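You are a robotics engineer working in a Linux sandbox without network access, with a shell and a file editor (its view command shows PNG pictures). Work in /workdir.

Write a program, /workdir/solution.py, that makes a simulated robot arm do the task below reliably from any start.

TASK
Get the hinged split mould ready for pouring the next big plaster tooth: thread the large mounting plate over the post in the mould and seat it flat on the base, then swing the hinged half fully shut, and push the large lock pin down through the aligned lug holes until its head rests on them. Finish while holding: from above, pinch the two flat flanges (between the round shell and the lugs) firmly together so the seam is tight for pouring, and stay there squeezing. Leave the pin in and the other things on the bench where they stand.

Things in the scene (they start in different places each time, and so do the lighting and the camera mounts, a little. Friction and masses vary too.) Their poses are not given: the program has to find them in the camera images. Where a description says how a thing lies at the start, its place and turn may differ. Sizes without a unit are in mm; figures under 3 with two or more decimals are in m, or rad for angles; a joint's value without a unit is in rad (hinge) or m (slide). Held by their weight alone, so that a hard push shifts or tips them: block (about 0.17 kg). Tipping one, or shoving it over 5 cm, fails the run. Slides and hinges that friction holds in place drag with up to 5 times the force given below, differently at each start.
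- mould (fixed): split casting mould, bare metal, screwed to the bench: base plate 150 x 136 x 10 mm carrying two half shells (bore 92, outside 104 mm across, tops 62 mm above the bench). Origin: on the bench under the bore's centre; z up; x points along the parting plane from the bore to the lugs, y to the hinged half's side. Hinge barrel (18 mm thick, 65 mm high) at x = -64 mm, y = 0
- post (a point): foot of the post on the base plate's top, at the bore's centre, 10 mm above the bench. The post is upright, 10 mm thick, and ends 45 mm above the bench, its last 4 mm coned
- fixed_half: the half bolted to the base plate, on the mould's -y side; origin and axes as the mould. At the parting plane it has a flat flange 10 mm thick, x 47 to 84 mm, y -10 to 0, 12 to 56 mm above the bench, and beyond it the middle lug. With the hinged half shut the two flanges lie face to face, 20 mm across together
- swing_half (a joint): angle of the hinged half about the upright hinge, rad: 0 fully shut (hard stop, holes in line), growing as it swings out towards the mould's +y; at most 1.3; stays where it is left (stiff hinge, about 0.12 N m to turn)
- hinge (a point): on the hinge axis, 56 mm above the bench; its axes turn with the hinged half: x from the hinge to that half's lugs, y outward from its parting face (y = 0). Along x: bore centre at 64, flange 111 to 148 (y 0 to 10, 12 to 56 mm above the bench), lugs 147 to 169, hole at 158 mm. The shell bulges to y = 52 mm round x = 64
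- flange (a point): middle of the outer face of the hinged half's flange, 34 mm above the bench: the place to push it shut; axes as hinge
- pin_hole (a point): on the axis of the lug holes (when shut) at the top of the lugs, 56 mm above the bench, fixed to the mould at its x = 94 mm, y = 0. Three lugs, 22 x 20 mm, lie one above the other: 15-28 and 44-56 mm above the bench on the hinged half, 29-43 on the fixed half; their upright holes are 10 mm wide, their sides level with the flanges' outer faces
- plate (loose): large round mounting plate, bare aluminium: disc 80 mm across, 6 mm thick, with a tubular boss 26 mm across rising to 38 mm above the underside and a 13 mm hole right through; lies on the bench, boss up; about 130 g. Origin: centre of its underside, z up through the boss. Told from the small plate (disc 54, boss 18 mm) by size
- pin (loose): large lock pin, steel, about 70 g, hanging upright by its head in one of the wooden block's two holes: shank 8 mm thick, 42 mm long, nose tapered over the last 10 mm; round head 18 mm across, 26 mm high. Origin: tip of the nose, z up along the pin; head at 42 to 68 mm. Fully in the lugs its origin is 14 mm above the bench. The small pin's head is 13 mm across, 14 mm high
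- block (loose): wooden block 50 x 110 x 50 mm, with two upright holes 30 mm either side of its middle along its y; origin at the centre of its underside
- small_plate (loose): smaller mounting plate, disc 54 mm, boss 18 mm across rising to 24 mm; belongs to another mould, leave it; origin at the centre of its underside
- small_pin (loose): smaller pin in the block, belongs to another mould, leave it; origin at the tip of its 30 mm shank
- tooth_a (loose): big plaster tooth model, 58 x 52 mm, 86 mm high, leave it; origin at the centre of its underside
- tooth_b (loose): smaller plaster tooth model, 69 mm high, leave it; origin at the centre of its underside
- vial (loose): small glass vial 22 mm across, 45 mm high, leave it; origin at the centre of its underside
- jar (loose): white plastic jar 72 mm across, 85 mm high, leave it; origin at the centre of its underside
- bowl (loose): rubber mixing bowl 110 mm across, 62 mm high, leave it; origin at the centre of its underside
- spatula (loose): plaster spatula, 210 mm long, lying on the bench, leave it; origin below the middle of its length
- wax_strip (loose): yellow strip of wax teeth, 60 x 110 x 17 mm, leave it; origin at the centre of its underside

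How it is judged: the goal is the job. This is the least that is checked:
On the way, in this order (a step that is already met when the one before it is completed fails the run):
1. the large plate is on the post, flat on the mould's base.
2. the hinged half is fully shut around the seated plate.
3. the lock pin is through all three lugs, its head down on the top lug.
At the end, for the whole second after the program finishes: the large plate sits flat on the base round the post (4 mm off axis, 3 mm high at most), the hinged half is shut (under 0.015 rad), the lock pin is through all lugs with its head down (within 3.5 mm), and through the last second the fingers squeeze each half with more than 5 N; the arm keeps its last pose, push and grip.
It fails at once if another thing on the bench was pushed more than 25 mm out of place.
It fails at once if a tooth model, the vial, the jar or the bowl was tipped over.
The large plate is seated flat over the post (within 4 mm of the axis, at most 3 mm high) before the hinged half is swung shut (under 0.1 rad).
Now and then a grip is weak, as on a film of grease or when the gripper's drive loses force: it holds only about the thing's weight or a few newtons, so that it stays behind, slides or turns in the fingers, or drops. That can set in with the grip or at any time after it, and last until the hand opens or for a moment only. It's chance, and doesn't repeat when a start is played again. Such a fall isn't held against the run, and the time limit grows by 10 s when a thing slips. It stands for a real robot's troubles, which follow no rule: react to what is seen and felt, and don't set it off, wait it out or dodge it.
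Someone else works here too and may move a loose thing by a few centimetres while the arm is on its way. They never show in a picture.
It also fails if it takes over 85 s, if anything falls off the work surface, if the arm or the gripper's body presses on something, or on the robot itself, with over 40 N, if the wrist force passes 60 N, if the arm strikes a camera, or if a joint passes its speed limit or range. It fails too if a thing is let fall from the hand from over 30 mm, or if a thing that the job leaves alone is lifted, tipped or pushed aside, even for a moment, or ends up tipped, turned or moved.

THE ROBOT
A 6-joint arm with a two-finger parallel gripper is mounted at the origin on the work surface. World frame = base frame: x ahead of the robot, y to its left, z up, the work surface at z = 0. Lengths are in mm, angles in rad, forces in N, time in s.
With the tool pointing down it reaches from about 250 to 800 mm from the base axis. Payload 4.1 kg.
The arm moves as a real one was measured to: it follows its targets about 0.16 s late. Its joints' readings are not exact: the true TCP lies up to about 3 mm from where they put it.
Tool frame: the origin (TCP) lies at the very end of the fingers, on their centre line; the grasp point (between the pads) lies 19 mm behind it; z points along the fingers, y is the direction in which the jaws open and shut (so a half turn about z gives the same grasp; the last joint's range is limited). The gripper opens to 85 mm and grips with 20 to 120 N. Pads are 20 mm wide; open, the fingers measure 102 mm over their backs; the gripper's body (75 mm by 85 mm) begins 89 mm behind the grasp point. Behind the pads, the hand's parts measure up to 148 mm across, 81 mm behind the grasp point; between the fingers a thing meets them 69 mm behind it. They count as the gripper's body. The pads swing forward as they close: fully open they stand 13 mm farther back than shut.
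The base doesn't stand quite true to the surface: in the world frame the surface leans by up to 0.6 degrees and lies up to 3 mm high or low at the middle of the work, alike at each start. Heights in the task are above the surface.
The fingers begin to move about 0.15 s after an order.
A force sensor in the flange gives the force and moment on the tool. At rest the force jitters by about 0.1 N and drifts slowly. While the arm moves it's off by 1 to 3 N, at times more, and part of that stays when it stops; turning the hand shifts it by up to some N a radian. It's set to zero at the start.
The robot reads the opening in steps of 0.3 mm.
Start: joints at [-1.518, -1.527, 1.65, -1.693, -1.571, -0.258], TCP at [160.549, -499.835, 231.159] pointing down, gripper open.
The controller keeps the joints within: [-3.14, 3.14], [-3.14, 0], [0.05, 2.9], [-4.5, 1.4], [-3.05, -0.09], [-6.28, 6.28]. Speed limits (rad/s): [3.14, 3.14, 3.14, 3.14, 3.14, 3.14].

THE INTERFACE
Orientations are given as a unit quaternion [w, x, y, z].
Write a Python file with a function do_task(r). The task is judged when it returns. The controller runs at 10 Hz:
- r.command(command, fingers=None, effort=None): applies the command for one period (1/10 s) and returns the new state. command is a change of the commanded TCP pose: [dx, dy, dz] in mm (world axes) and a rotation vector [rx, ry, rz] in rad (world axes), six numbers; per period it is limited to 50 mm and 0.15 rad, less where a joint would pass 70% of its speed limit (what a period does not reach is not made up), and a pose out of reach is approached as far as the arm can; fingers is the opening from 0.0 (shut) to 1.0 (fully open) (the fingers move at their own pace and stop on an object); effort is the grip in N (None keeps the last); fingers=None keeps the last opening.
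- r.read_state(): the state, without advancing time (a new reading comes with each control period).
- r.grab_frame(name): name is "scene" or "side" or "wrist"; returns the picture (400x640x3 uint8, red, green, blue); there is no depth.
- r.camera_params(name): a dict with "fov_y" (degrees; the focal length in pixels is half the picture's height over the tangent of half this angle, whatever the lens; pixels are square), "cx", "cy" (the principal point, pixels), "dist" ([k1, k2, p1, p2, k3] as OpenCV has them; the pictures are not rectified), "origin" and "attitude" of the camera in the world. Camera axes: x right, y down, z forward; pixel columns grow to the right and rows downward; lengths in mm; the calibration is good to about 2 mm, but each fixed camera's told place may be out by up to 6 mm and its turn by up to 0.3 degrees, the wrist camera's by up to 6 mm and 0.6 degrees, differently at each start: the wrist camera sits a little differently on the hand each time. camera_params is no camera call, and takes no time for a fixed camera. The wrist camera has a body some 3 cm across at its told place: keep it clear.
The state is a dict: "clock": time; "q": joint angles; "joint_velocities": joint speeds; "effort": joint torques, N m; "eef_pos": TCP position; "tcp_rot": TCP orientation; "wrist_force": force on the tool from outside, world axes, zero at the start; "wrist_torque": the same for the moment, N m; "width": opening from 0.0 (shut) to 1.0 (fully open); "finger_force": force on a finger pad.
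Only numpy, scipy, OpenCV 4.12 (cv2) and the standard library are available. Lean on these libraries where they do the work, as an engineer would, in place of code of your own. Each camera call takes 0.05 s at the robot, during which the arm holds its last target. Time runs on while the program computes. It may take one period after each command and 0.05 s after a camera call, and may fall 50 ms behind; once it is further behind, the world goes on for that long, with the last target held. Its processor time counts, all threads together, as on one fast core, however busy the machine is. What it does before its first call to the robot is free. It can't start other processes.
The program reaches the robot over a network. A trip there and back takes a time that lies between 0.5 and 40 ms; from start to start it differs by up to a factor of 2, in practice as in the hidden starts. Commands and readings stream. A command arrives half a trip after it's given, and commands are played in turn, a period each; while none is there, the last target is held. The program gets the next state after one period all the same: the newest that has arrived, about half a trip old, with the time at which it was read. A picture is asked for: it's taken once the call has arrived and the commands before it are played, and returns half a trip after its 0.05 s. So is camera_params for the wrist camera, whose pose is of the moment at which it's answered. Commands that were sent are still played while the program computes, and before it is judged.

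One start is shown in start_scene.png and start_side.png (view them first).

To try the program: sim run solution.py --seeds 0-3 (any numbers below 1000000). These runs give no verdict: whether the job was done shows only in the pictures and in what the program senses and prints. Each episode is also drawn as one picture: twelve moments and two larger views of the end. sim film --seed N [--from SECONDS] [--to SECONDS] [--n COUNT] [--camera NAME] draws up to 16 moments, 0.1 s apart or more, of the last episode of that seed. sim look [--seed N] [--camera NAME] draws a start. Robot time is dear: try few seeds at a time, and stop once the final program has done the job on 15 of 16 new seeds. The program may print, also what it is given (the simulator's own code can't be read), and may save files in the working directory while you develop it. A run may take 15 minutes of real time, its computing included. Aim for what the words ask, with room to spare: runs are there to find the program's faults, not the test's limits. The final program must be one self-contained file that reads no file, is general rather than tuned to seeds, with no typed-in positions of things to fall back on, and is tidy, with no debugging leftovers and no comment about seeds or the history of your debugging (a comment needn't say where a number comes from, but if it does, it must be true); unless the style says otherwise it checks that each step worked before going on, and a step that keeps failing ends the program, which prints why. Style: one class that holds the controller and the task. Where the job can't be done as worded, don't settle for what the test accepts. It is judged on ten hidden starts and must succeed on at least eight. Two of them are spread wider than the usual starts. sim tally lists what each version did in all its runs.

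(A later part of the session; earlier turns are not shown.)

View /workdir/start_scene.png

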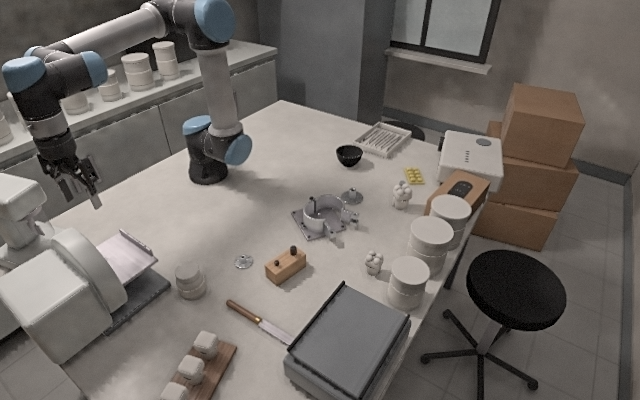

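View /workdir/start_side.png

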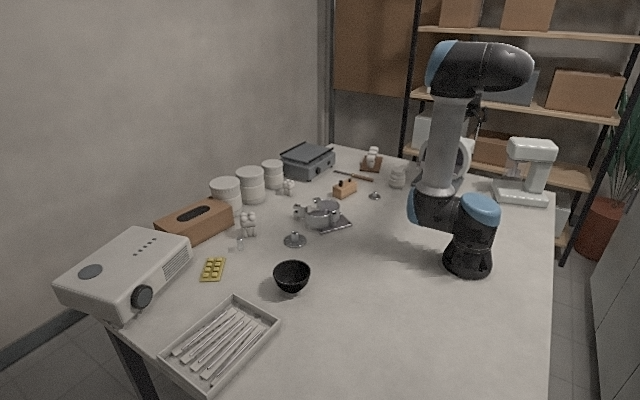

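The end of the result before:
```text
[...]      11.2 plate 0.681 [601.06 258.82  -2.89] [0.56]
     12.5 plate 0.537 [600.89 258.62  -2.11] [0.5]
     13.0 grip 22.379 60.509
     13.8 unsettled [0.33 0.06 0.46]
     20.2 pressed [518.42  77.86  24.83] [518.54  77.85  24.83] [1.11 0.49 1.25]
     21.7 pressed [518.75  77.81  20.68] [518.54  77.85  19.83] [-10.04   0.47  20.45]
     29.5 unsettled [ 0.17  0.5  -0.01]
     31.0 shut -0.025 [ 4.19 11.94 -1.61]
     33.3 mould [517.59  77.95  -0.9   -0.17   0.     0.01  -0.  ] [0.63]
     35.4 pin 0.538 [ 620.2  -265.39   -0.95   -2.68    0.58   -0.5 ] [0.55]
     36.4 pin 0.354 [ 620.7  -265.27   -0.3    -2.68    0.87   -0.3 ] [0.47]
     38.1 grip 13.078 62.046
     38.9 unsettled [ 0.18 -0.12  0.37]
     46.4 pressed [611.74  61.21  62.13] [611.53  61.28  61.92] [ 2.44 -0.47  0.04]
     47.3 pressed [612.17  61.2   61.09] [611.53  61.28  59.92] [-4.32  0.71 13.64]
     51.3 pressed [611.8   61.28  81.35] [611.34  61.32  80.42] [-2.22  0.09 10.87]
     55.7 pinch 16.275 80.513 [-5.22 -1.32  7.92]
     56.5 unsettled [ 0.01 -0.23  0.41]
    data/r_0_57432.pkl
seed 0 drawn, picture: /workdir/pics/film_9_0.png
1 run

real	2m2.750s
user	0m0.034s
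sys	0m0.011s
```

View /workdir/pics/film_9_0.png

```bash
cd /workdir; cat > dev/show.py <<'E'
import sys,pickle,cv2,numpy as np,glob
fn=glob.glob('data/r_%s_*'%sys.argv[1])[0]
d=pickle.load(open(fn,'rb'))
if sys.argv[2]=='im':
    idx=[int(a) for a in sys.argv[3:]] or range(len(d['shots']))
    ims=[]
    for i in idx:
        im,k=d['shots'][i]; a=im[...,::-1].copy(); st=d['log'][min(k,len(d['log'])-1)][0]
        cv2.putText(a,'%d t=%.1f z=%.0f'%(i,st['clock'],st['eef_pos'][2]),(5,15),0,.5,(0,255,255)); ims.append(a)
    while len(ims)%3: ims.append(ims[0]*0)
    cv2.imwrite('m.png',np.vstack([np.hstack(ims[i:i+3]) for i in range(0,len(ims),3)]))
else:
    np.set_printoptions(suppress=True,precision=2,linewidth=200,floatmode='fixed')
    ts=[float(a) for a in sys.argv[3:]]
    for t0,t1 in zip(ts[::2],ts[1::2]):
      for st,c,f,e in d['log']:
        if t0<=st['clock']<=t1: print('%.1f'%st['clock'],st['eef_pos'],c[:3],st['wrist_force'],st['wrist_torque'],'w%.1f f%.1f'%(85*st['width'],st['finger_force']),f)
      print()
E
python3 dev/show.py 0 im 5 6 7 8 9 10 11 12 14 15 16 17 18 19 20; python3 dev/show.py 0 log 12.4 15.4 18.5 23 29.3 31.5 37.5 40 44 48.5 50 51.5 54.3 56
```

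View /workdir/m.png

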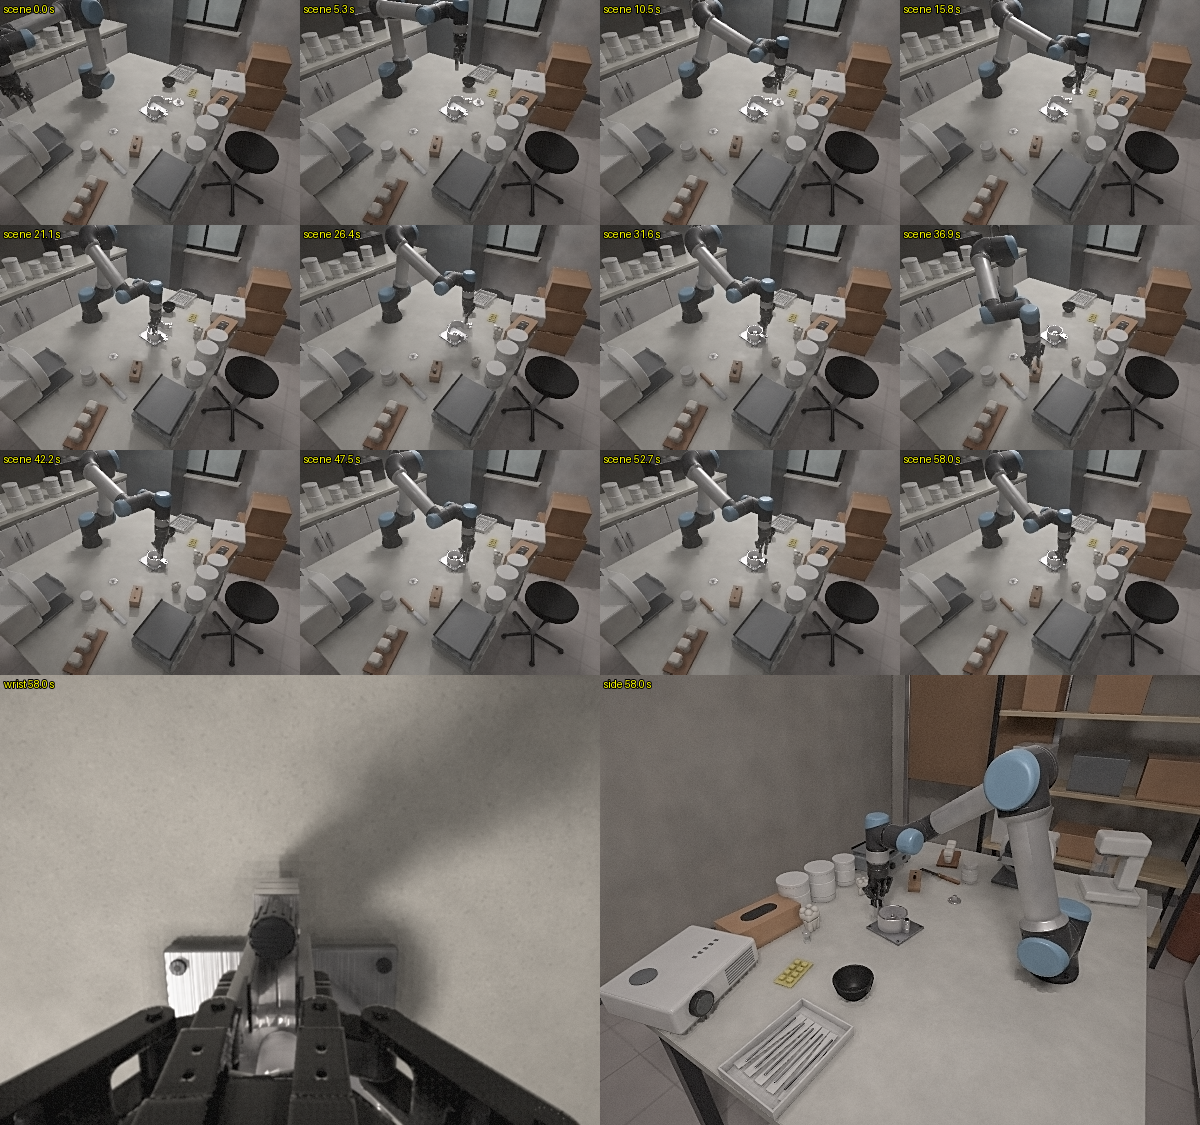

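```text
12.5 [601.05 258.82  10.13] [0.00 0.00 0.00] [-8.26 -3.01  0.40] [-0.11  0.28  0.07] w54.9 f0.0 None
12.6 [601.06 258.83  10.12] [0.00 0.00 0.00] [-8.50 -2.98  0.03] [-0.11  0.29  0.07] w54.9 f0.0 0.0
12.7 [601.06 258.83  10.12] [0.00 0.00 0.00] [-8.32 -3.13 -0.01] [-0.11  0.28  0.06] w50.3 f0.0 None
12.8 [601.06 258.83  10.12] [0.00 0.00 0.00] [-8.14 -2.88  0.11] [-0.10  0.29  0.07] w35.5 f0.0 None
12.9 [601.37 258.88  10.56] [0.00 0.00 0.00] [-7.79 -3.23  1.59] [-0.05  0.17  0.07] w22.4 f60.2 None
13.0 [601.39 258.89  10.58] [0.00 0.00 0.00] [-8.22 -3.52  4.60] [-0.11  0.31  0.06] w22.4 f60.5 None
13.1 [601.38 258.88  10.57] [0.00 0.00 0.00] [-8.39 -3.31  4.26] [-0.13  0.31  0.07] w22.4 f60.5 None
13.2 [601.38 258.88  10.57] [0.00 0.00 0.00] [-8.13 -3.33  4.17] [-0.11  0.31  0.08] w22.4 f60.5 None
13.3 [601.38 258.88  10.57] [0.00 0.00 0.00] [-8.42 -3.33  4.36] [-0.12  0.31  0.06] w22.4 f60.5 None
13.4 [601.38 258.88  10.57] [0.00 0.00 0.00] [-8.03 -3.47  4.43] [-0.12  0.30  0.06] w22.4 f60.5 None
13.5 [601.38 258.88  10.57] [0.00 0.00 0.00] [-8.46 -3.38  4.31] [-0.10  0.30  0.07] w22.4 f60.5 None
13.6 [601.38 258.88  10.57] [0.00 0.00 0.00] [-8.30 -3.41  4.26] [-0.11  0.30  0.07] w22.4 f60.5 None
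13.7 [601.38 258.88  10.57] [0.00 0.00 0.00] [-8.12 -3.22  4.60] [-0.13  0.30  0.06] w22.4 f60.5 None
13.8 [601.38 258.89  10.57] [0.00 0.00 0.00] [-8.48 -3.49  4.19] [-0.12  0.31  0.07] w22.4 f60.5 None
14.0 [601.38 258.88  10.57] [0.00 0.00 0.00] [-8.56 -3.44  4.64] [-0.11  0.31  0.08] w22.4 f60.5 None
14.1 [601.25 258.86  10.66] [0.00 0.00 3.43] [-8.24 -2.86 -0.40] [-0.07  0.26  0.06] w22.4 f60.2 None
14.2 [600.83 258.77  12.40] [0.00 0.00 9.19] [-8.28 -2.88 -2.07] [-0.12  0.30  0.07] w22.4 f60.0 None
14.3 [600.81 258.76  18.70] [ 0.00  0.00 13.31] [-8.33 -3.61 -3.15] [-0.11  0.30  0.07] w22.4 f60.0 None
14.4 [600.90 258.78  29.40] [ 0.00  0.00 15.78] [-8.09 -3.72 -2.55] [-0.12  0.28  0.05] w22.4 f60.0 None
14.5 [601.03 258.81  43.34] [ 0.00  0.00 16.60] [-8.17 -4.00 -2.74] [-0.13  0.28  0.06] w22.4 f60.0 None
14.6 [601.15 258.84  59.00] [ 0.00  0.00 15.78] [-8.08 -3.90 -2.53] [-0.15  0.31  0.06] w22.4 f60.1 None
14.7 [601.23 258.86  74.78] [ 0.00  0.00 13.31] [-8.65 -3.39 -2.23] [-0.11  0.28  0.07] w22.4 f60.1 None
14.8 [601.26 258.87  89.04] [0.00 0.00 9.19] [-8.14 -3.58 -1.53] [-0.13  0.28  0.06] w22.4 f60.1 None
14.9 [601.25 258.87 100.13] [0.00 0.00 3.43] [-8.87 -4.07 -1.76] [-0.14  0.28  0.07] w22.4 f60.1 None
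15.0 [601.20 258.86 106.62] [0.00 0.00 0.00] [-8.47 -3.18 -1.09] [-0.11  0.29  0.07] w22.4 f60.1 None
15.1 [601.10 258.84 109.07] [0.00 0.00 0.00] [-8.49 -3.20 -1.48] [-0.13  0.28  0.07] w22.4 f60.1 None
15.2 [601.02 258.82 109.74] [0.00 0.00 0.00] [-8.85 -3.56 -1.82] [-0.13  0.31  0.08] w22.4 f60.0 None
15.3 [601.01 258.82 109.92] [0.00 0.00 0.00] [-8.76 -3.78 -1.56] [-0.13  0.30  0.07] w22.4 f60.0 None

18.6 [518.45  77.86  53.87] [ 0.00  0.00 -2.00] [-8.33 -3.43 -0.24] [-0.12  0.25  0.09] w22.4 f60.0 None
18.7 [518.45  77.86  51.87] [ 0.00  0.00 -2.00] [-8.57 -3.23 -1.16] [-0.11  0.26  0.07] w22.4 f60.0 None
18.8 [518.45  77.86  49.88] [ 0.00  0.00 -2.00] [-8.07 -3.23 -0.94] [-0.11  0.27  0.07] w22.4 f60.0 None
18.9 [518.45  77.86  47.87] [ 0.00  0.00 -2.00] [-7.32 -3.88 -0.91] [-0.14  0.25  0.06] w22.4 f60.0 None
19.0 [518.45  77.86  45.88] [ 0.00  0.00 -2.00] [-7.82 -4.41 -1.51] [-0.16  0.26  0.06] w22.4 f60.0 None
19.1 [518.45  77.86  43.87] [ 0.00  0.00 -2.00] [-7.70 -4.33 -1.41] [-0.14  0.23  0.05] w22.4 f60.0 None
19.2 [518.44  77.86  41.87] [ 0.00  0.00 -2.00] [-8.73 -2.96 -1.04] [-0.12  0.27  0.08] w22.4 f60.0 None
19.3 [518.45  77.86  39.88] [ 0.00  0.00 -2.00] [-8.46 -3.37 -1.54] [-0.10  0.26  0.09] w22.4 f60.0 None
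19.4 [518.44  77.86  37.88] [ 0.00  0.00 -2.00] [-8.54 -3.52 -1.69] [-0.13  0.27  0.08] w22.4 f60.0 None
19.5 [518.45  77.86  35.87] [ 0.00  0.00 -2.00] [-7.69 -3.60 -1.08] [-0.11  0.26  0.08] w22.4 f60.0 None
19.6 [518.45  77.86  33.88] [ 0.00  0.00 -2.00] [-7.49 -2.51 -1.00] [-0.09  0.24  0.07] w22.4 f60.0 None
19.7 [518.45  77.86  31.88] [ 0.00  0.00 -2.00] [-7.90 -3.35 -0.49] [-0.11  0.25  0.07] w22.4 f60.0 None
19.8 [518.45  77.86  29.88] [ 0.00  0.00 -2.00] [-8.39 -3.19 -0.66] [-0.11  0.26  0.07] w22.4 f60.0 None
19.9 [518.45  77.86  27.88] [ 0.00  0.00 -2.00] [-8.54 -3.45 -0.88] [-0.12  0.26  0.08] w22.4 f60.0 None
20.0 [518.41  77.86  26.00] [0.00 0.00 0.00] [-7.65 -3.29 -0.55] [-0.11  0.25  0.08] w22.4 f60.0 None
20.1 [518.40  77.86  25.08] [0.00 0.00 0.00] [-7.84 -2.80 -0.77] [-0.10  0.26  0.06] w22.4 f60.0 None
20.2 [518.42  77.86  24.83] [0.00 0.00 0.00] [-7.84 -2.87 -0.50] [-0.09  0.26  0.06] w22.4 f60.0 None
20.3 [518.44  77.86  24.76] [0.00 0.00 0.00] [-7.98 -3.00 -0.75] [-0.10  0.27  0.07] w22.4 f60.0 None
20.4 [518.44  77.86  24.74] [0.00 0.00 0.00] [-8.01 -3.08 -0.47] [-0.10  0.27  0.07] w22.4 f60.0 None
20.5 [518.45  77.86  24.70] [ 0.00  0.00 -0.50] [-8.22 -3.03 -0.87] [-0.09  0.26  0.07] w22.4 f60.0 None
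20.6 [518.45  77.86  24.43] [ 0.00  0.00 -0.50] [-7.36 -3.06 -0.80] [-0.11  0.26  0.07] w22.4 f60.0 None
20.7 [518.44  77.86  24.00] [ 0.00  0.00 -0.50] [-7.38 -3.06 -0.78] [-0.11  0.25  0.08] w22.4 f60.0 None
20.8 [518.44  77.86  23.51] [ 0.00  0.00 -0.50] [-7.80 -3.19 -0.73] [-0.09  0.26  0.07] w22.4 f60.0 None
20.9 [518.44  77.86  23.02] [ 0.00  0.00 -0.50] [-8.05 -3.51 -0.79] [-0.11  0.27  0.07] w22.4 f60.0 None
21.0 [518.44  77.86  22.52] [ 0.00  0.00 -0.50] [-8.18 -3.27 -0.76] [-0.10  0.26  0.07] w22.4 f60.0 None
21.1 [518.44  77.86  22.02] [ 0.00  0.00 -0.50] [-7.80 -3.34 -0.79] [-0.11  0.27  0.07] w22.4 f60.0 None
21.2 [518.44  77.86  21.52] [ 0.00  0.00 -0.50] [-7.95 -3.28 -0.36] [-0.10  0.27  0.09] w22.4 f60.0 None
21.3 [518.48  77.85  21.06] [ 0.00  0.00 -0.50] [-8.42 -2.71  1.30] [-0.11  0.32  0.06] w22.4 f60.2 None
21.4 [518.66  77.83  20.79] [ 0.00  0.00 -0.50] [-11.57  -2.71   8.50] [-0.12  1.05  0.07] w22.4 f60.9 None
21.5 [518.72  77.82  20.70] [0.00 0.00 0.00] [-16.56  -2.50  17.15] [-0.10  2.50  0.07] w22.4 f61.6 None
21.6 [518.74  77.81  20.69] [0.00 0.00 0.00] [-17.50  -2.86  18.98] [-0.11  2.88  0.08] w22.4 f61.8 None
21.7 [518.75  77.81  20.68] [0.00 0.00 0.00] [-18.03  -2.57  19.84] [-0.09  3.01  0.07] w22.4 f61.9 None
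21.8 [518.74  77.82  20.68] [0.00 0.00 0.00] [-18.00  -2.50  19.74] [-0.10  3.03  0.06] w22.4 f61.9 0.49411764705882355
21.9 [518.66  77.85  20.37] [0.00 0.00 0.00] [-8.29 -3.20  0.31] [-0.09  0.26  0.08] w27.3 f0.0 None
22.0 [518.55  77.85  19.91] [0.00 0.00 0.00] [-8.26 -3.12  0.82] [-0.10  0.27  0.07] w41.3 f0.0 None
22.1 [518.54  77.85  19.84] [0.00 0.00 0.00] [-8.41 -2.92  0.85] [-0.10  0.29  0.09] w42.1 f0.0 None
22.2 [518.53  77.85  19.83] [0.00 0.00 0.00] [-8.26 -2.85  0.69] [-0.11  0.26  0.07] w42.1 f0.0 None
22.3 [518.46  77.86  20.03] [0.00 0.00 3.44] [-8.34 -3.02  0.22] [-0.10  0.28  0.07] w42.1 f0.0 None
22.4 [518.40  77.85  22.24] [0.00 0.00 9.06] [-8.37 -2.57 -0.92] [-0.10  0.28  0.06] w42.1 f0.0 None
22.5 [518.40  77.85  28.52] [ 0.00  0.00 12.81] [-8.85 -3.45 -1.43] [-0.12  0.28  0.05] w42.1 f0.0 None
22.6 [518.51  77.84  38.86] [ 0.00  0.00 14.69] [-9.35 -3.47 -0.20] [-0.13  0.28  0.07] w42.1 f0.0 None
22.7 [518.65  77.83  51.97] [ 0.00  0.00 14.69] [-8.26 -3.65 -0.07] [-0.13  0.25  0.07] w42.1 f0.0 None
22.8 [518.76  77.82  66.10] [ 0.00  0.00 12.81] [-7.65 -2.94 -0.92] [-0.10  0.27  0.07] w42.1 f0.0 None
22.9 [518.82  77.82  79.44] [0.00 0.00 9.06] [-7.17 -1.97 -0.18] [-0.11  0.26  0.06] w42.1 f0.0 None
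23.0 [518.83  77.83  90.10] [0.00 0.00 3.44] [-9.18 -3.60  0.06] [-0.16  0.25  0.06] w42.1 f0.0 None

29.3 [592.56  88.00  40.15] [0.00 0.00 0.00] [-4.52  1.22 -2.09] [ 1.04 -0.66  0.06] w-0.0 f2.1 None
29.4 [592.55  88.00  40.15] [0.00 0.00 0.00] [-4.35  1.16 -2.10] [ 1.05 -0.67  0.06] w-0.0 f2.1 None
29.5 [592.55  88.00  40.15] [0.00 0.00 0.00] [-4.64  1.39 -2.12] [ 1.03 -0.67  0.07] w-0.0 f2.1 None
29.6 [592.55  88.00  40.15] [0.00 0.00 0.00] [-4.79  1.22 -2.27] [ 1.04 -0.67  0.07] w-0.0 f2.1 None
29.7 [592.55  88.00  40.15] [0.00 0.00 0.00] [-4.66  1.07 -2.27] [ 1.04 -0.68  0.08] w-0.0 f2.1 None
29.8 [592.55  87.95  40.15] [-0.01 -0.69 -0.00] [-4.65  1.83 -2.25] [ 1.07 -0.68  0.08] w-0.0 f2.1 None
29.9 [592.55  87.58  40.14] [-0.01 -0.69 -0.00] [-4.56  1.93 -2.51] [ 1.06 -0.67  0.07] w-0.0 f2.1 None
30.0 [592.54  86.98  40.14] [-0.02 -0.69 -0.00] [-4.33  1.65 -2.55] [ 1.07 -0.70  0.07] w-0.0 f2.1 None
30.1 [592.53  86.32  40.15] [-0.02 -0.68 -0.00] [-4.26  1.37 -2.02] [ 1.05 -0.72  0.07] w-0.0 f2.1 None
30.2 [592.52  85.64  40.14] [-0.02 -0.68 -0.00] [-4.09  1.54 -2.13] [ 1.06 -0.73  0.06] w-0.0 f2.1 None
30.3 [592.50  84.96  40.14] [-0.03 -0.68 -0.00] [-3.88  1.74 -2.24] [ 1.05 -0.76  0.06] w-0.0 f2.1 None
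30.4 [592.48  84.27  40.14] [-0.03 -0.68 -0.00] [-3.19  1.60 -2.66] [ 1.05 -0.78  0.07] w-0.0 f2.1 None
30.5 [592.45  83.58  40.14] [-0.03 -0.68 -0.00] [-3.32  1.47 -2.30] [ 1.05 -0.80  0.06] w-0.0 f2.1 None
30.6 [592.42  82.90  40.13] [-0.04 -0.68 -0.00] [-3.58  1.64 -2.28] [ 1.05 -0.82  0.06] w-0.0 f2.1 None
30.7 [592.39  82.20  40.14] [-0.04 -0.68 -0.00] [-4.14  2.21 -2.36] [ 1.04 -0.82  0.06] w-0.0 f2.1 None
30.8 [592.39  81.90  40.13] [-0.04 -0.68 -0.00] [-2.58  6.05 -2.56] [ 2.31 -1.14  0.06] w-0.0 f4.3 None
30.9 [592.39  81.67  40.13] [-0.05 -0.68 -0.00] [-1.67  9.35 -3.11] [ 3.33 -1.44  0.07] w-0.0 f6.1 None
31.0 [592.38  81.46  40.12] [-0.05 -0.68 -0.00] [-0.54 13.08 -3.88] [ 4.38 -1.76  0.09] w-0.0 f7.9 None
31.1 [592.38  81.28  40.11] [0.00 0.00 0.00] [ 0.34 15.92 -4.68] [ 5.32 -2.02  0.10] w-0.0 f9.6 None
31.2 [592.38  81.48  40.12] [0.20 4.45 0.01] [ 0.50 14.39 -4.03] [ 4.84 -1.94  0.10] w-0.0 f8.8 None
31.3 [592.38  82.44  40.14] [0.20 4.45 0.01] [-4.05 -0.33 -1.29] [ 0.48 -0.51  0.06] w-0.0 f1.2 None
31.4 [592.05  84.96  40.31] [-2.31 -0.57  3.16] [-7.20 -2.68 -0.70] [-0.05  0.21  0.05] w0.0 f0.0 None

37.6 [ 621.57 -265.56   53.71] [0.00 0.00 0.00] [-7.09 -3.57  0.46] [-0.11  0.24  0.04] w45.0 f0.0 None
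37.7 [ 621.56 -265.57   53.70] [0.00 0.00 0.00] [-7.06 -3.39  0.72] [-0.11  0.24  0.05] w45.0 f0.0 0.0
37.8 [ 621.56 -265.58   53.70] [0.00 0.00 0.00] [-7.44 -3.57  0.48] [-0.11  0.25  0.05] w40.4 f0.0 None
37.9 [ 621.57 -265.57   53.70] [0.00 0.00 0.00] [-7.32 -3.40  0.56] [-0.12  0.25  0.05] w25.6 f0.0 None
38.0 [ 621.75 -265.69   54.08] [0.00 0.00 0.00] [-7.28 -3.16  1.75] [-0.10  0.26  0.05] w13.1 f61.8 None
38.1 [ 621.75 -265.69   54.08] [0.00 0.00 0.00] [-7.50 -2.72  3.31] [-0.04  0.31  0.05] w13.1 f62.0 None
38.2 [ 621.75 -265.69   54.07] [0.00 0.00 0.00] [-7.23 -2.98  3.32] [-0.05  0.31  0.05] w13.1 f62.0 None
38.3 [ 621.75 -265.69   54.08] [0.00 0.00 0.00] [-7.18 -2.96  3.30] [-0.06  0.31  0.05] w13.1 f62.0 None
38.4 [ 621.75 -265.69   54.08] [0.00 0.00 0.00] [-6.98 -3.05  3.43] [-0.05  0.31  0.07] w13.1 f62.0 None
38.5 [ 621.75 -265.69   54.07] [0.00 0.00 0.00] [-7.19 -2.83  3.39] [-0.06  0.32  0.04] w13.1 f62.0 None
38.6 [ 621.75 -265.69   54.08] [0.00 0.00 0.00] [-7.12 -2.80  3.54] [-0.05  0.29  0.04] w13.1 f62.0 None
38.7 [ 621.75 -265.69   54.07] [0.00 0.00 0.00] [-7.41 -2.97  3.41] [-0.05  0.30  0.05] w13.1 f62.0 None
38.8 [ 621.75 -265.69   54.08] [0.00 0.00 0.00] [-7.17 -2.97  3.39] [-0.06  0.30  0.05] w13.1 f62.0 None
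38.9 [ 621.75 -265.69   54.07] [0.00 0.00 0.00] [-7.26 -2.77  3.44] [-0.06  0.30  0.04] w13.1 f62.0 None
39.0 [ 621.75 -265.69   54.07] [0.00 0.00 0.00] [-7.26 -2.98  3.28] [-0.06  0.30  0.06] w13.1 f62.0 None
39.1 [ 621.70 -265.65   54.14] [0.00 0.00 2.14] [-6.88 -2.82  0.22] [-0.14  0.17  0.04] w13.1 f61.9 None
39.2 [ 621.46 -265.50   55.16] [0.00 0.00 5.88] [-7.90 -2.18 -1.72] [-0.10  0.27  0.05] w13.1 f61.9 None
39.3 [ 621.44 -265.49   59.17] [0.00 0.00 8.78] [-7.85 -1.06 -1.18] [-0.05  0.26  0.06] w13.1 f61.9 None
39.4 [ 621.47 -265.51   66.19] [ 0.00  0.00 10.85] [-7.62 -2.92 -0.86] [-0.09  0.24  0.05] w13.1 f61.9 None
39.5 [ 621.53 -265.55   75.65] [ 0.00  0.00 12.10] [-7.40 -1.74 -1.72] [-0.08  0.25  0.06] w13.1 f61.9 None
39.6 [ 621.58 -265.59   86.81] [ 0.00  0.00 12.51] [-6.28 -2.06 -0.57] [-0.08  0.25  0.05] w13.1 f61.9 None
39.7 [ 621.63 -265.61   98.84] [ 0.00  0.00 12.10] [-6.98 -3.14 -0.42] [-0.09  0.24  0.04] w13.1 f61.9 None
39.8 [ 621.66 -265.63  110.94] [ 0.00  0.00 10.85] [-7.03 -2.17 -1.36] [-0.06  0.26  0.06] w13.1 f61.9 None
39.9 [ 621.68 -265.64  122.27] [0.00 0.00 8.78] [-6.95 -2.40 -0.62] [-0.08  0.23  0.05] w13.1 f61.9 None

44.1 [611.48  61.28 103.75] [ 0.00  0.00 -2.00] [-7.83 -2.42 -0.30] [-0.09  0.26  0.06] w13.1 f61.8 None
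44.2 [611.49  61.28 102.66] [ 0.00  0.00 -2.00] [-7.41 -1.83 -0.43] [-0.08  0.25  0.07] w13.1 f61.8 None
44.3 [611.47  61.28 100.91] [ 0.00  0.00 -2.00] [-7.59 -2.35 -0.65] [-0.08  0.25  0.06] w13.1 f61.8 None
44.4 [611.46  61.28  98.98] [ 0.00  0.00 -2.00] [-8.47 -2.23 -1.03] [-0.09  0.26  0.06] w13.1 f61.8 None
44.5 [611.48  61.27  97.01] [ 0.00  0.00 -2.00] [-7.14 -2.12 -0.76] [-0.11  0.12  0.05] w13.1 f61.8 None
44.6 [611.58  61.25  95.09] [ 0.00  0.00 -2.00] [-6.78 -2.36  0.04] [-0.18 -0.10  0.07] w13.1 f61.9 None
44.7 [611.71  61.20  93.18] [ 0.00  0.00 -2.00] [-5.60 -2.76  1.67] [-0.22 -0.35  0.06] w13.1 f61.9 None
44.8 [611.77  61.18  91.22] [ 0.00  0.00 -2.00] [-5.47 -2.79 -0.20] [-0.29 -0.50  0.06] w13.1 f61.9 None
44.9 [611.78  61.18  89.22] [ 0.00  0.00 -2.00] [-5.22 -3.31 -0.18] [-0.26 -0.55  0.06] w13.1 f61.9 None
45.0 [611.79  61.19  87.22] [ 0.00  0.00 -2.00] [-4.32 -2.94 -0.94] [-0.23 -0.59  0.05] w13.1 f61.9 None
45.1 [611.79  61.19  85.22] [ 0.02  0.00 -2.00] [-4.70 -3.51  0.02] [-0.24 -0.57  0.05] w13.1 f61.9 None
45.2 [611.80  61.19  83.23] [ 0.01  0.00 -2.00] [-5.17 -3.82 -0.32] [-0.26 -0.56  0.05] w13.1 f61.9 None
45.3 [611.81  61.19  81.23] [ 0.00  0.00 -2.00] [-5.19 -2.81 -0.19] [-0.24 -0.55  0.06] w13.1 f61.9 None
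45.4 [611.81  61.19  79.22] [ 0.00  0.00 -2.00] [-5.21 -3.10 -0.59] [-0.23 -0.52  0.05] w13.1 f61.9 None
45.5 [611.81  61.19  77.22] [ 0.00  0.00 -2.00] [-5.58 -3.47 -0.31] [-0.23 -0.51  0.06] w13.1 f61.9 None
45.6 [611.81  61.19  75.22] [ 0.00  0.00 -2.00] [-5.63 -3.49  0.32] [-0.22 -0.50  0.05] w13.1 f61.9 None
45.7 [611.80  61.19  73.21] [ 0.00  0.00 -2.00] [-6.01 -2.68 -0.27] [-0.22 -0.48  0.06] w13.1 f61.9 None
45.8 [611.79  61.20  71.20] [ 0.00  0.00 -2.00] [-5.86 -2.19  0.36] [-0.20 -0.46  0.05] w13.1 f61.9 None
45.9 [611.79  61.20  69.20] [ 0.00  0.00 -2.00] [-5.33 -2.49 -0.09] [-0.18 -0.44  0.05] w13.1 f61.9 None
46.0 [611.78  61.20  67.20] [ 0.00  0.00 -2.00] [-5.32 -2.72 -0.22] [-0.19 -0.42  0.05] w13.1 f61.9 None
46.1 [611.77  61.20  65.19] [ 0.00  0.00 -2.00] [-5.44 -2.75 -0.11] [-0.18 -0.40  0.05] w13.1 f61.9 None
46.2 [611.74  61.21  63.30] [0.00 0.00 0.00] [-5.47 -2.91  0.19] [-0.20 -0.43  0.07] w13.1 f61.9 None
46.3 [611.74  61.21  62.40] [0.00 0.00 0.00] [-5.52 -3.07  0.11] [-0.21 -0.43  0.06] w13.1 f61.9 None
46.4 [611.74  61.21  62.13] [0.00 0.00 0.00] [-5.65 -2.72 -0.01] [-0.22 -0.37  0.05] w13.1 f61.9 None
46.5 [611.74  61.21  62.06] [0.00 0.00 0.00] [-5.42 -2.90 -0.16] [-0.19 -0.36  0.05] w13.1 f61.9 None
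46.6 [611.75  61.21  62.04] [0.00 0.00 0.00] [-6.04 -2.76  0.34] [-0.21 -0.35  0.05] w13.1 f61.9 None
46.7 [611.75  61.21  62.00] [ 0.00  0.00 -0.50] [-6.00 -2.88  0.12] [-0.20 -0.35  0.06] w13.1 f61.9 None
46.8 [611.75  61.21  61.73] [ 0.00  0.00 -0.50] [-5.96 -2.95  0.02] [-0.20 -0.35  0.05] w13.1 f61.9 None
46.9 [611.76  61.21  61.32] [ 0.00  0.00 -0.50] [-6.49 -2.57  3.13] [-0.16 -0.04  0.05] w13.1 f62.1 None
47.0 [611.90  61.20  61.21] [ 0.00  0.00 -0.50] [-8.64 -2.43  8.32] [-0.12  0.60  0.04] w13.1 f62.5 None
47.1 [612.06  61.20  61.13] [0.00 0.00 0.00] [-9.88 -2.31 12.25] [-0.07  0.94  0.06] w13.1 f62.9 None
47.2 [612.15  61.20  61.10] [0.00 0.00 0.00] [-9.91 -2.12 13.46] [-0.06  1.00  0.05] w13.1 f63.0 None
47.3 [612.17  61.20  61.10] [0.00 0.00 0.00] [-10.05  -2.12  13.73] [-0.05  1.07  0.06] w13.1 f63.0 None
47.4 [612.17  61.20  61.10] [0.00 0.00 0.00] [-10.18  -2.30  13.81] [-0.05  1.09  0.06] w13.1 f63.0 0.47058823529411764
47.5 [612.07  61.22  60.87] [0.00 0.00 0.00] [-6.95 -2.52  2.50] [-0.10  0.05  0.05] w17.7 f2.6 None
47.6 [611.54  61.27  60.02] [0.00 0.00 0.00] [-7.17 -2.10 -0.12] [-0.08  0.23  0.06] w32.6 f0.0 None
47.7 [611.53  61.28  59.94] [0.00 0.00 0.00] [-7.07 -2.61 -0.16] [-0.09  0.23  0.05] w40.1 f0.0 None
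47.8 [611.52  61.28  59.92] [0.00 0.00 0.00] [-7.18 -2.39 -0.05] [-0.09  0.22  0.06] w40.1 f0.0 None
47.9 [611.44  61.29  60.16] [-0.03  0.01  4.38] [-6.65 -2.32 -0.41] [-0.08  0.23  0.07] w40.1 f0.0 None
48.0 [611.37  61.29  62.85] [-0.06  0.01  9.63] [-6.31 -1.84 -1.05] [-0.09  0.23  0.05] w40.1 f0.0 None
48.1 [611.38  61.29  69.51] [-0.06  0.01  9.63] [-7.14 -2.46 -1.46] [-0.11  0.25  0.06] w40.1 f0.0 None
48.2 [611.49  61.29  78.01] [-0.03  0.01  4.38] [-7.13 -3.32 -1.31] [-0.09  0.24  0.06] w40.1 f0.0 None
48.3 [611.53  61.30  84.32] [0.00 0.00 0.00] [-7.85 -2.33  0.52] [-0.09  0.26  0.05] w40.1 f0.0 None
48.4 [611.47  61.30  86.94] [0.00 0.00 0.00] [-7.40 -2.37 -0.43] [-0.10  0.25  0.05] w40.1 f0.0 None
48.5 [611.38  61.31  87.66] [0.00 0.00 0.00] [-6.77 -2.26 -0.58] [-0.09  0.23  0.05] w40.1 f0.0 None

50.0 [611.33  61.31  86.20] [ 0.00  0.00 -0.50] [-6.87 -2.53  0.21] [-0.08  0.22  0.06] w0.0 f0.0 None
50.1 [611.34  61.31  85.70] [ 0.00  0.00 -0.50] [-6.47 -2.32 -0.04] [-0.11  0.21  0.05] w0.0 f0.0 None
50.2 [611.34  61.31  85.21] [ 0.00  0.00 -0.50] [-6.83 -2.31  0.34] [-0.09  0.22  0.05] w0.0 f0.0 None
50.3 [611.34  61.31  84.71] [ 0.00  0.00 -0.50] [-6.98 -2.48  0.33] [-0.08  0.22  0.05] w0.0 f0.0 None
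50.4 [611.34  61.31  84.21] [ 0.00  0.00 -0.50] [-7.26 -2.24 -0.09] [-0.09  0.23  0.04] w0.0 f0.0 None
50.5 [611.34  61.31  83.71] [ 0.00  0.00 -0.50] [-7.32 -2.12 -0.44] [-0.08  0.23  0.05] w0.0 f0.0 None
50.6 [611.34  61.31  83.21] [ 0.00  0.00 -0.50] [-7.18 -2.20  0.09] [-0.07  0.22  0.07] w0.0 f0.0 None
50.7 [611.34  61.31  82.71] [ 0.00  0.00 -0.50] [-7.22 -2.35  0.27] [-0.09  0.23  0.04] w0.0 f0.0 None
50.8 [611.34  61.31  82.20] [ 0.00  0.00 -0.50] [-7.43 -2.41 -0.05] [-0.09  0.23  0.05] w0.0 f0.0 None
50.9 [611.34  61.31  81.71] [ 0.00  0.00 -0.50] [-7.47 -2.28 -0.15] [-0.10  0.23  0.06] w0.0 f0.0 None
51.0 [611.49  61.30  81.47] [ 0.00  0.00 -0.50] [-8.52 -2.32  5.91] [-0.03  0.61  0.07] w0.0 f2.8 None
51.1 [611.69  61.28  81.38] [0.00 0.00 0.00] [-9.42 -2.56  9.14] [-0.03  0.83  0.05] w0.0 f4.6 None
51.2 [611.79  61.28  81.36] [0.00 0.00 0.00] [-9.75 -2.26 10.24] [-0.02  0.90  0.06] w0.0 f5.1 None
51.3 [611.80  61.28  81.35] [0.00 0.00 0.00] [-9.41 -2.36 10.55] [-0.03  0.94  0.06] w0.0 f5.3 None
51.4 [611.69  61.29  81.52] [ 0.01 -0.00  4.75] [-7.65 -2.37  2.80] [-0.06  0.30  0.05] w0.0 f1.5 None

54.3 [584.13  66.20  22.18] [0.00 0.00 0.00] [-7.46 -2.78  0.64] [-0.09  0.23  0.06] w42.1 f0.0 0.0
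54.4 [584.14  66.20  22.19] [0.00 0.00 0.00] [-7.50 -2.85  0.71] [-0.10  0.24  0.04] w37.2 f0.0 None
54.5 [584.13  66.20  22.18] [0.00 0.00 0.00] [-7.31 -2.52  0.46] [-0.10  0.23  0.05] w22.4 f0.0 None
54.6 [584.14  65.98  22.59] [0.00 0.00 0.00] [-12.90  -4.13   8.29] [-0.55  1.77  0.04] w16.3 f80.5 None
54.7 [584.14  65.97  22.59] [0.00 0.00 0.00] [-12.64  -4.34   8.37] [-0.57  1.74  0.05] w16.3 f80.5 None
54.8 [584.14  65.97  22.59] [0.00 0.00 0.00] [-12.78  -4.20   8.50] [-0.57  1.74  0.06] w16.3 f80.5 None
54.9 [584.14  65.97  22.59] [0.00 0.00 0.00] [-12.60  -3.89   8.48] [-0.58  1.73  0.04] w16.3 f80.5 None
55.0 [584.14  65.97  22.59] [0.00 0.00 0.00] [-12.70  -4.04   8.44] [-0.57  1.75  0.05] w16.3 f80.5 None
55.1 [584.14  65.97  22.59] [0.00 0.00 0.00] [-12.75  -4.17   8.15] [-0.57  1.75  0.05] w16.3 f80.5 None
55.2 [584.14  65.97  22.59] [0.00 0.00 0.00] [-12.67  -4.14   8.51] [-0.56  1.73  0.06] w16.3 f80.5 None
55.3 [584.14  65.97  22.59] [0.00 0.00 0.00] [-12.92  -4.47   8.51] [-0.57  1.72  0.04] w16.3 f80.5 None
55.4 [584.14  65.97  22.59] [0.00 0.00 0.00] [-12.89  -4.05   8.55] [-0.58  1.74  0.04] w16.3 f80.5 None
55.5 [584.14  65.97  22.59] [0.00 0.00 0.00] [-12.61  -4.25   8.38] [-0.57  1.73  0.04] w16.3 f80.5 None
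55.6 [584.14  65.97  22.59] [0.00 0.00 0.00] [-12.72  -4.16   8.33] [-0.58  1.74  0.05] w16.3 f80.5 None
55.7 [584.14  65.97  22.59] [0.00 0.00 0.00] [-12.70  -4.04   8.50] [-0.57  1.74  0.05] w16.3 f80.5 None
55.8 [584.14  65.97  22.59] [0.00 0.00 0.00] [-12.85  -4.08   8.37] [-0.57  1.73  0.06] w16.3 f80.5 None
55.9 [584.14  65.97  22.59] [0.00 0.00 0.00] [-12.69  -3.96   8.37] [-0.57  1.73  0.06] w16.3 f80.5 None
56.0 [584.14  65.97  22.59] [0.00 0.00 0.00] [-12.49  -4.31   8.55] [-0.57  1.73  0.06] w16.3 f80.5 None
```

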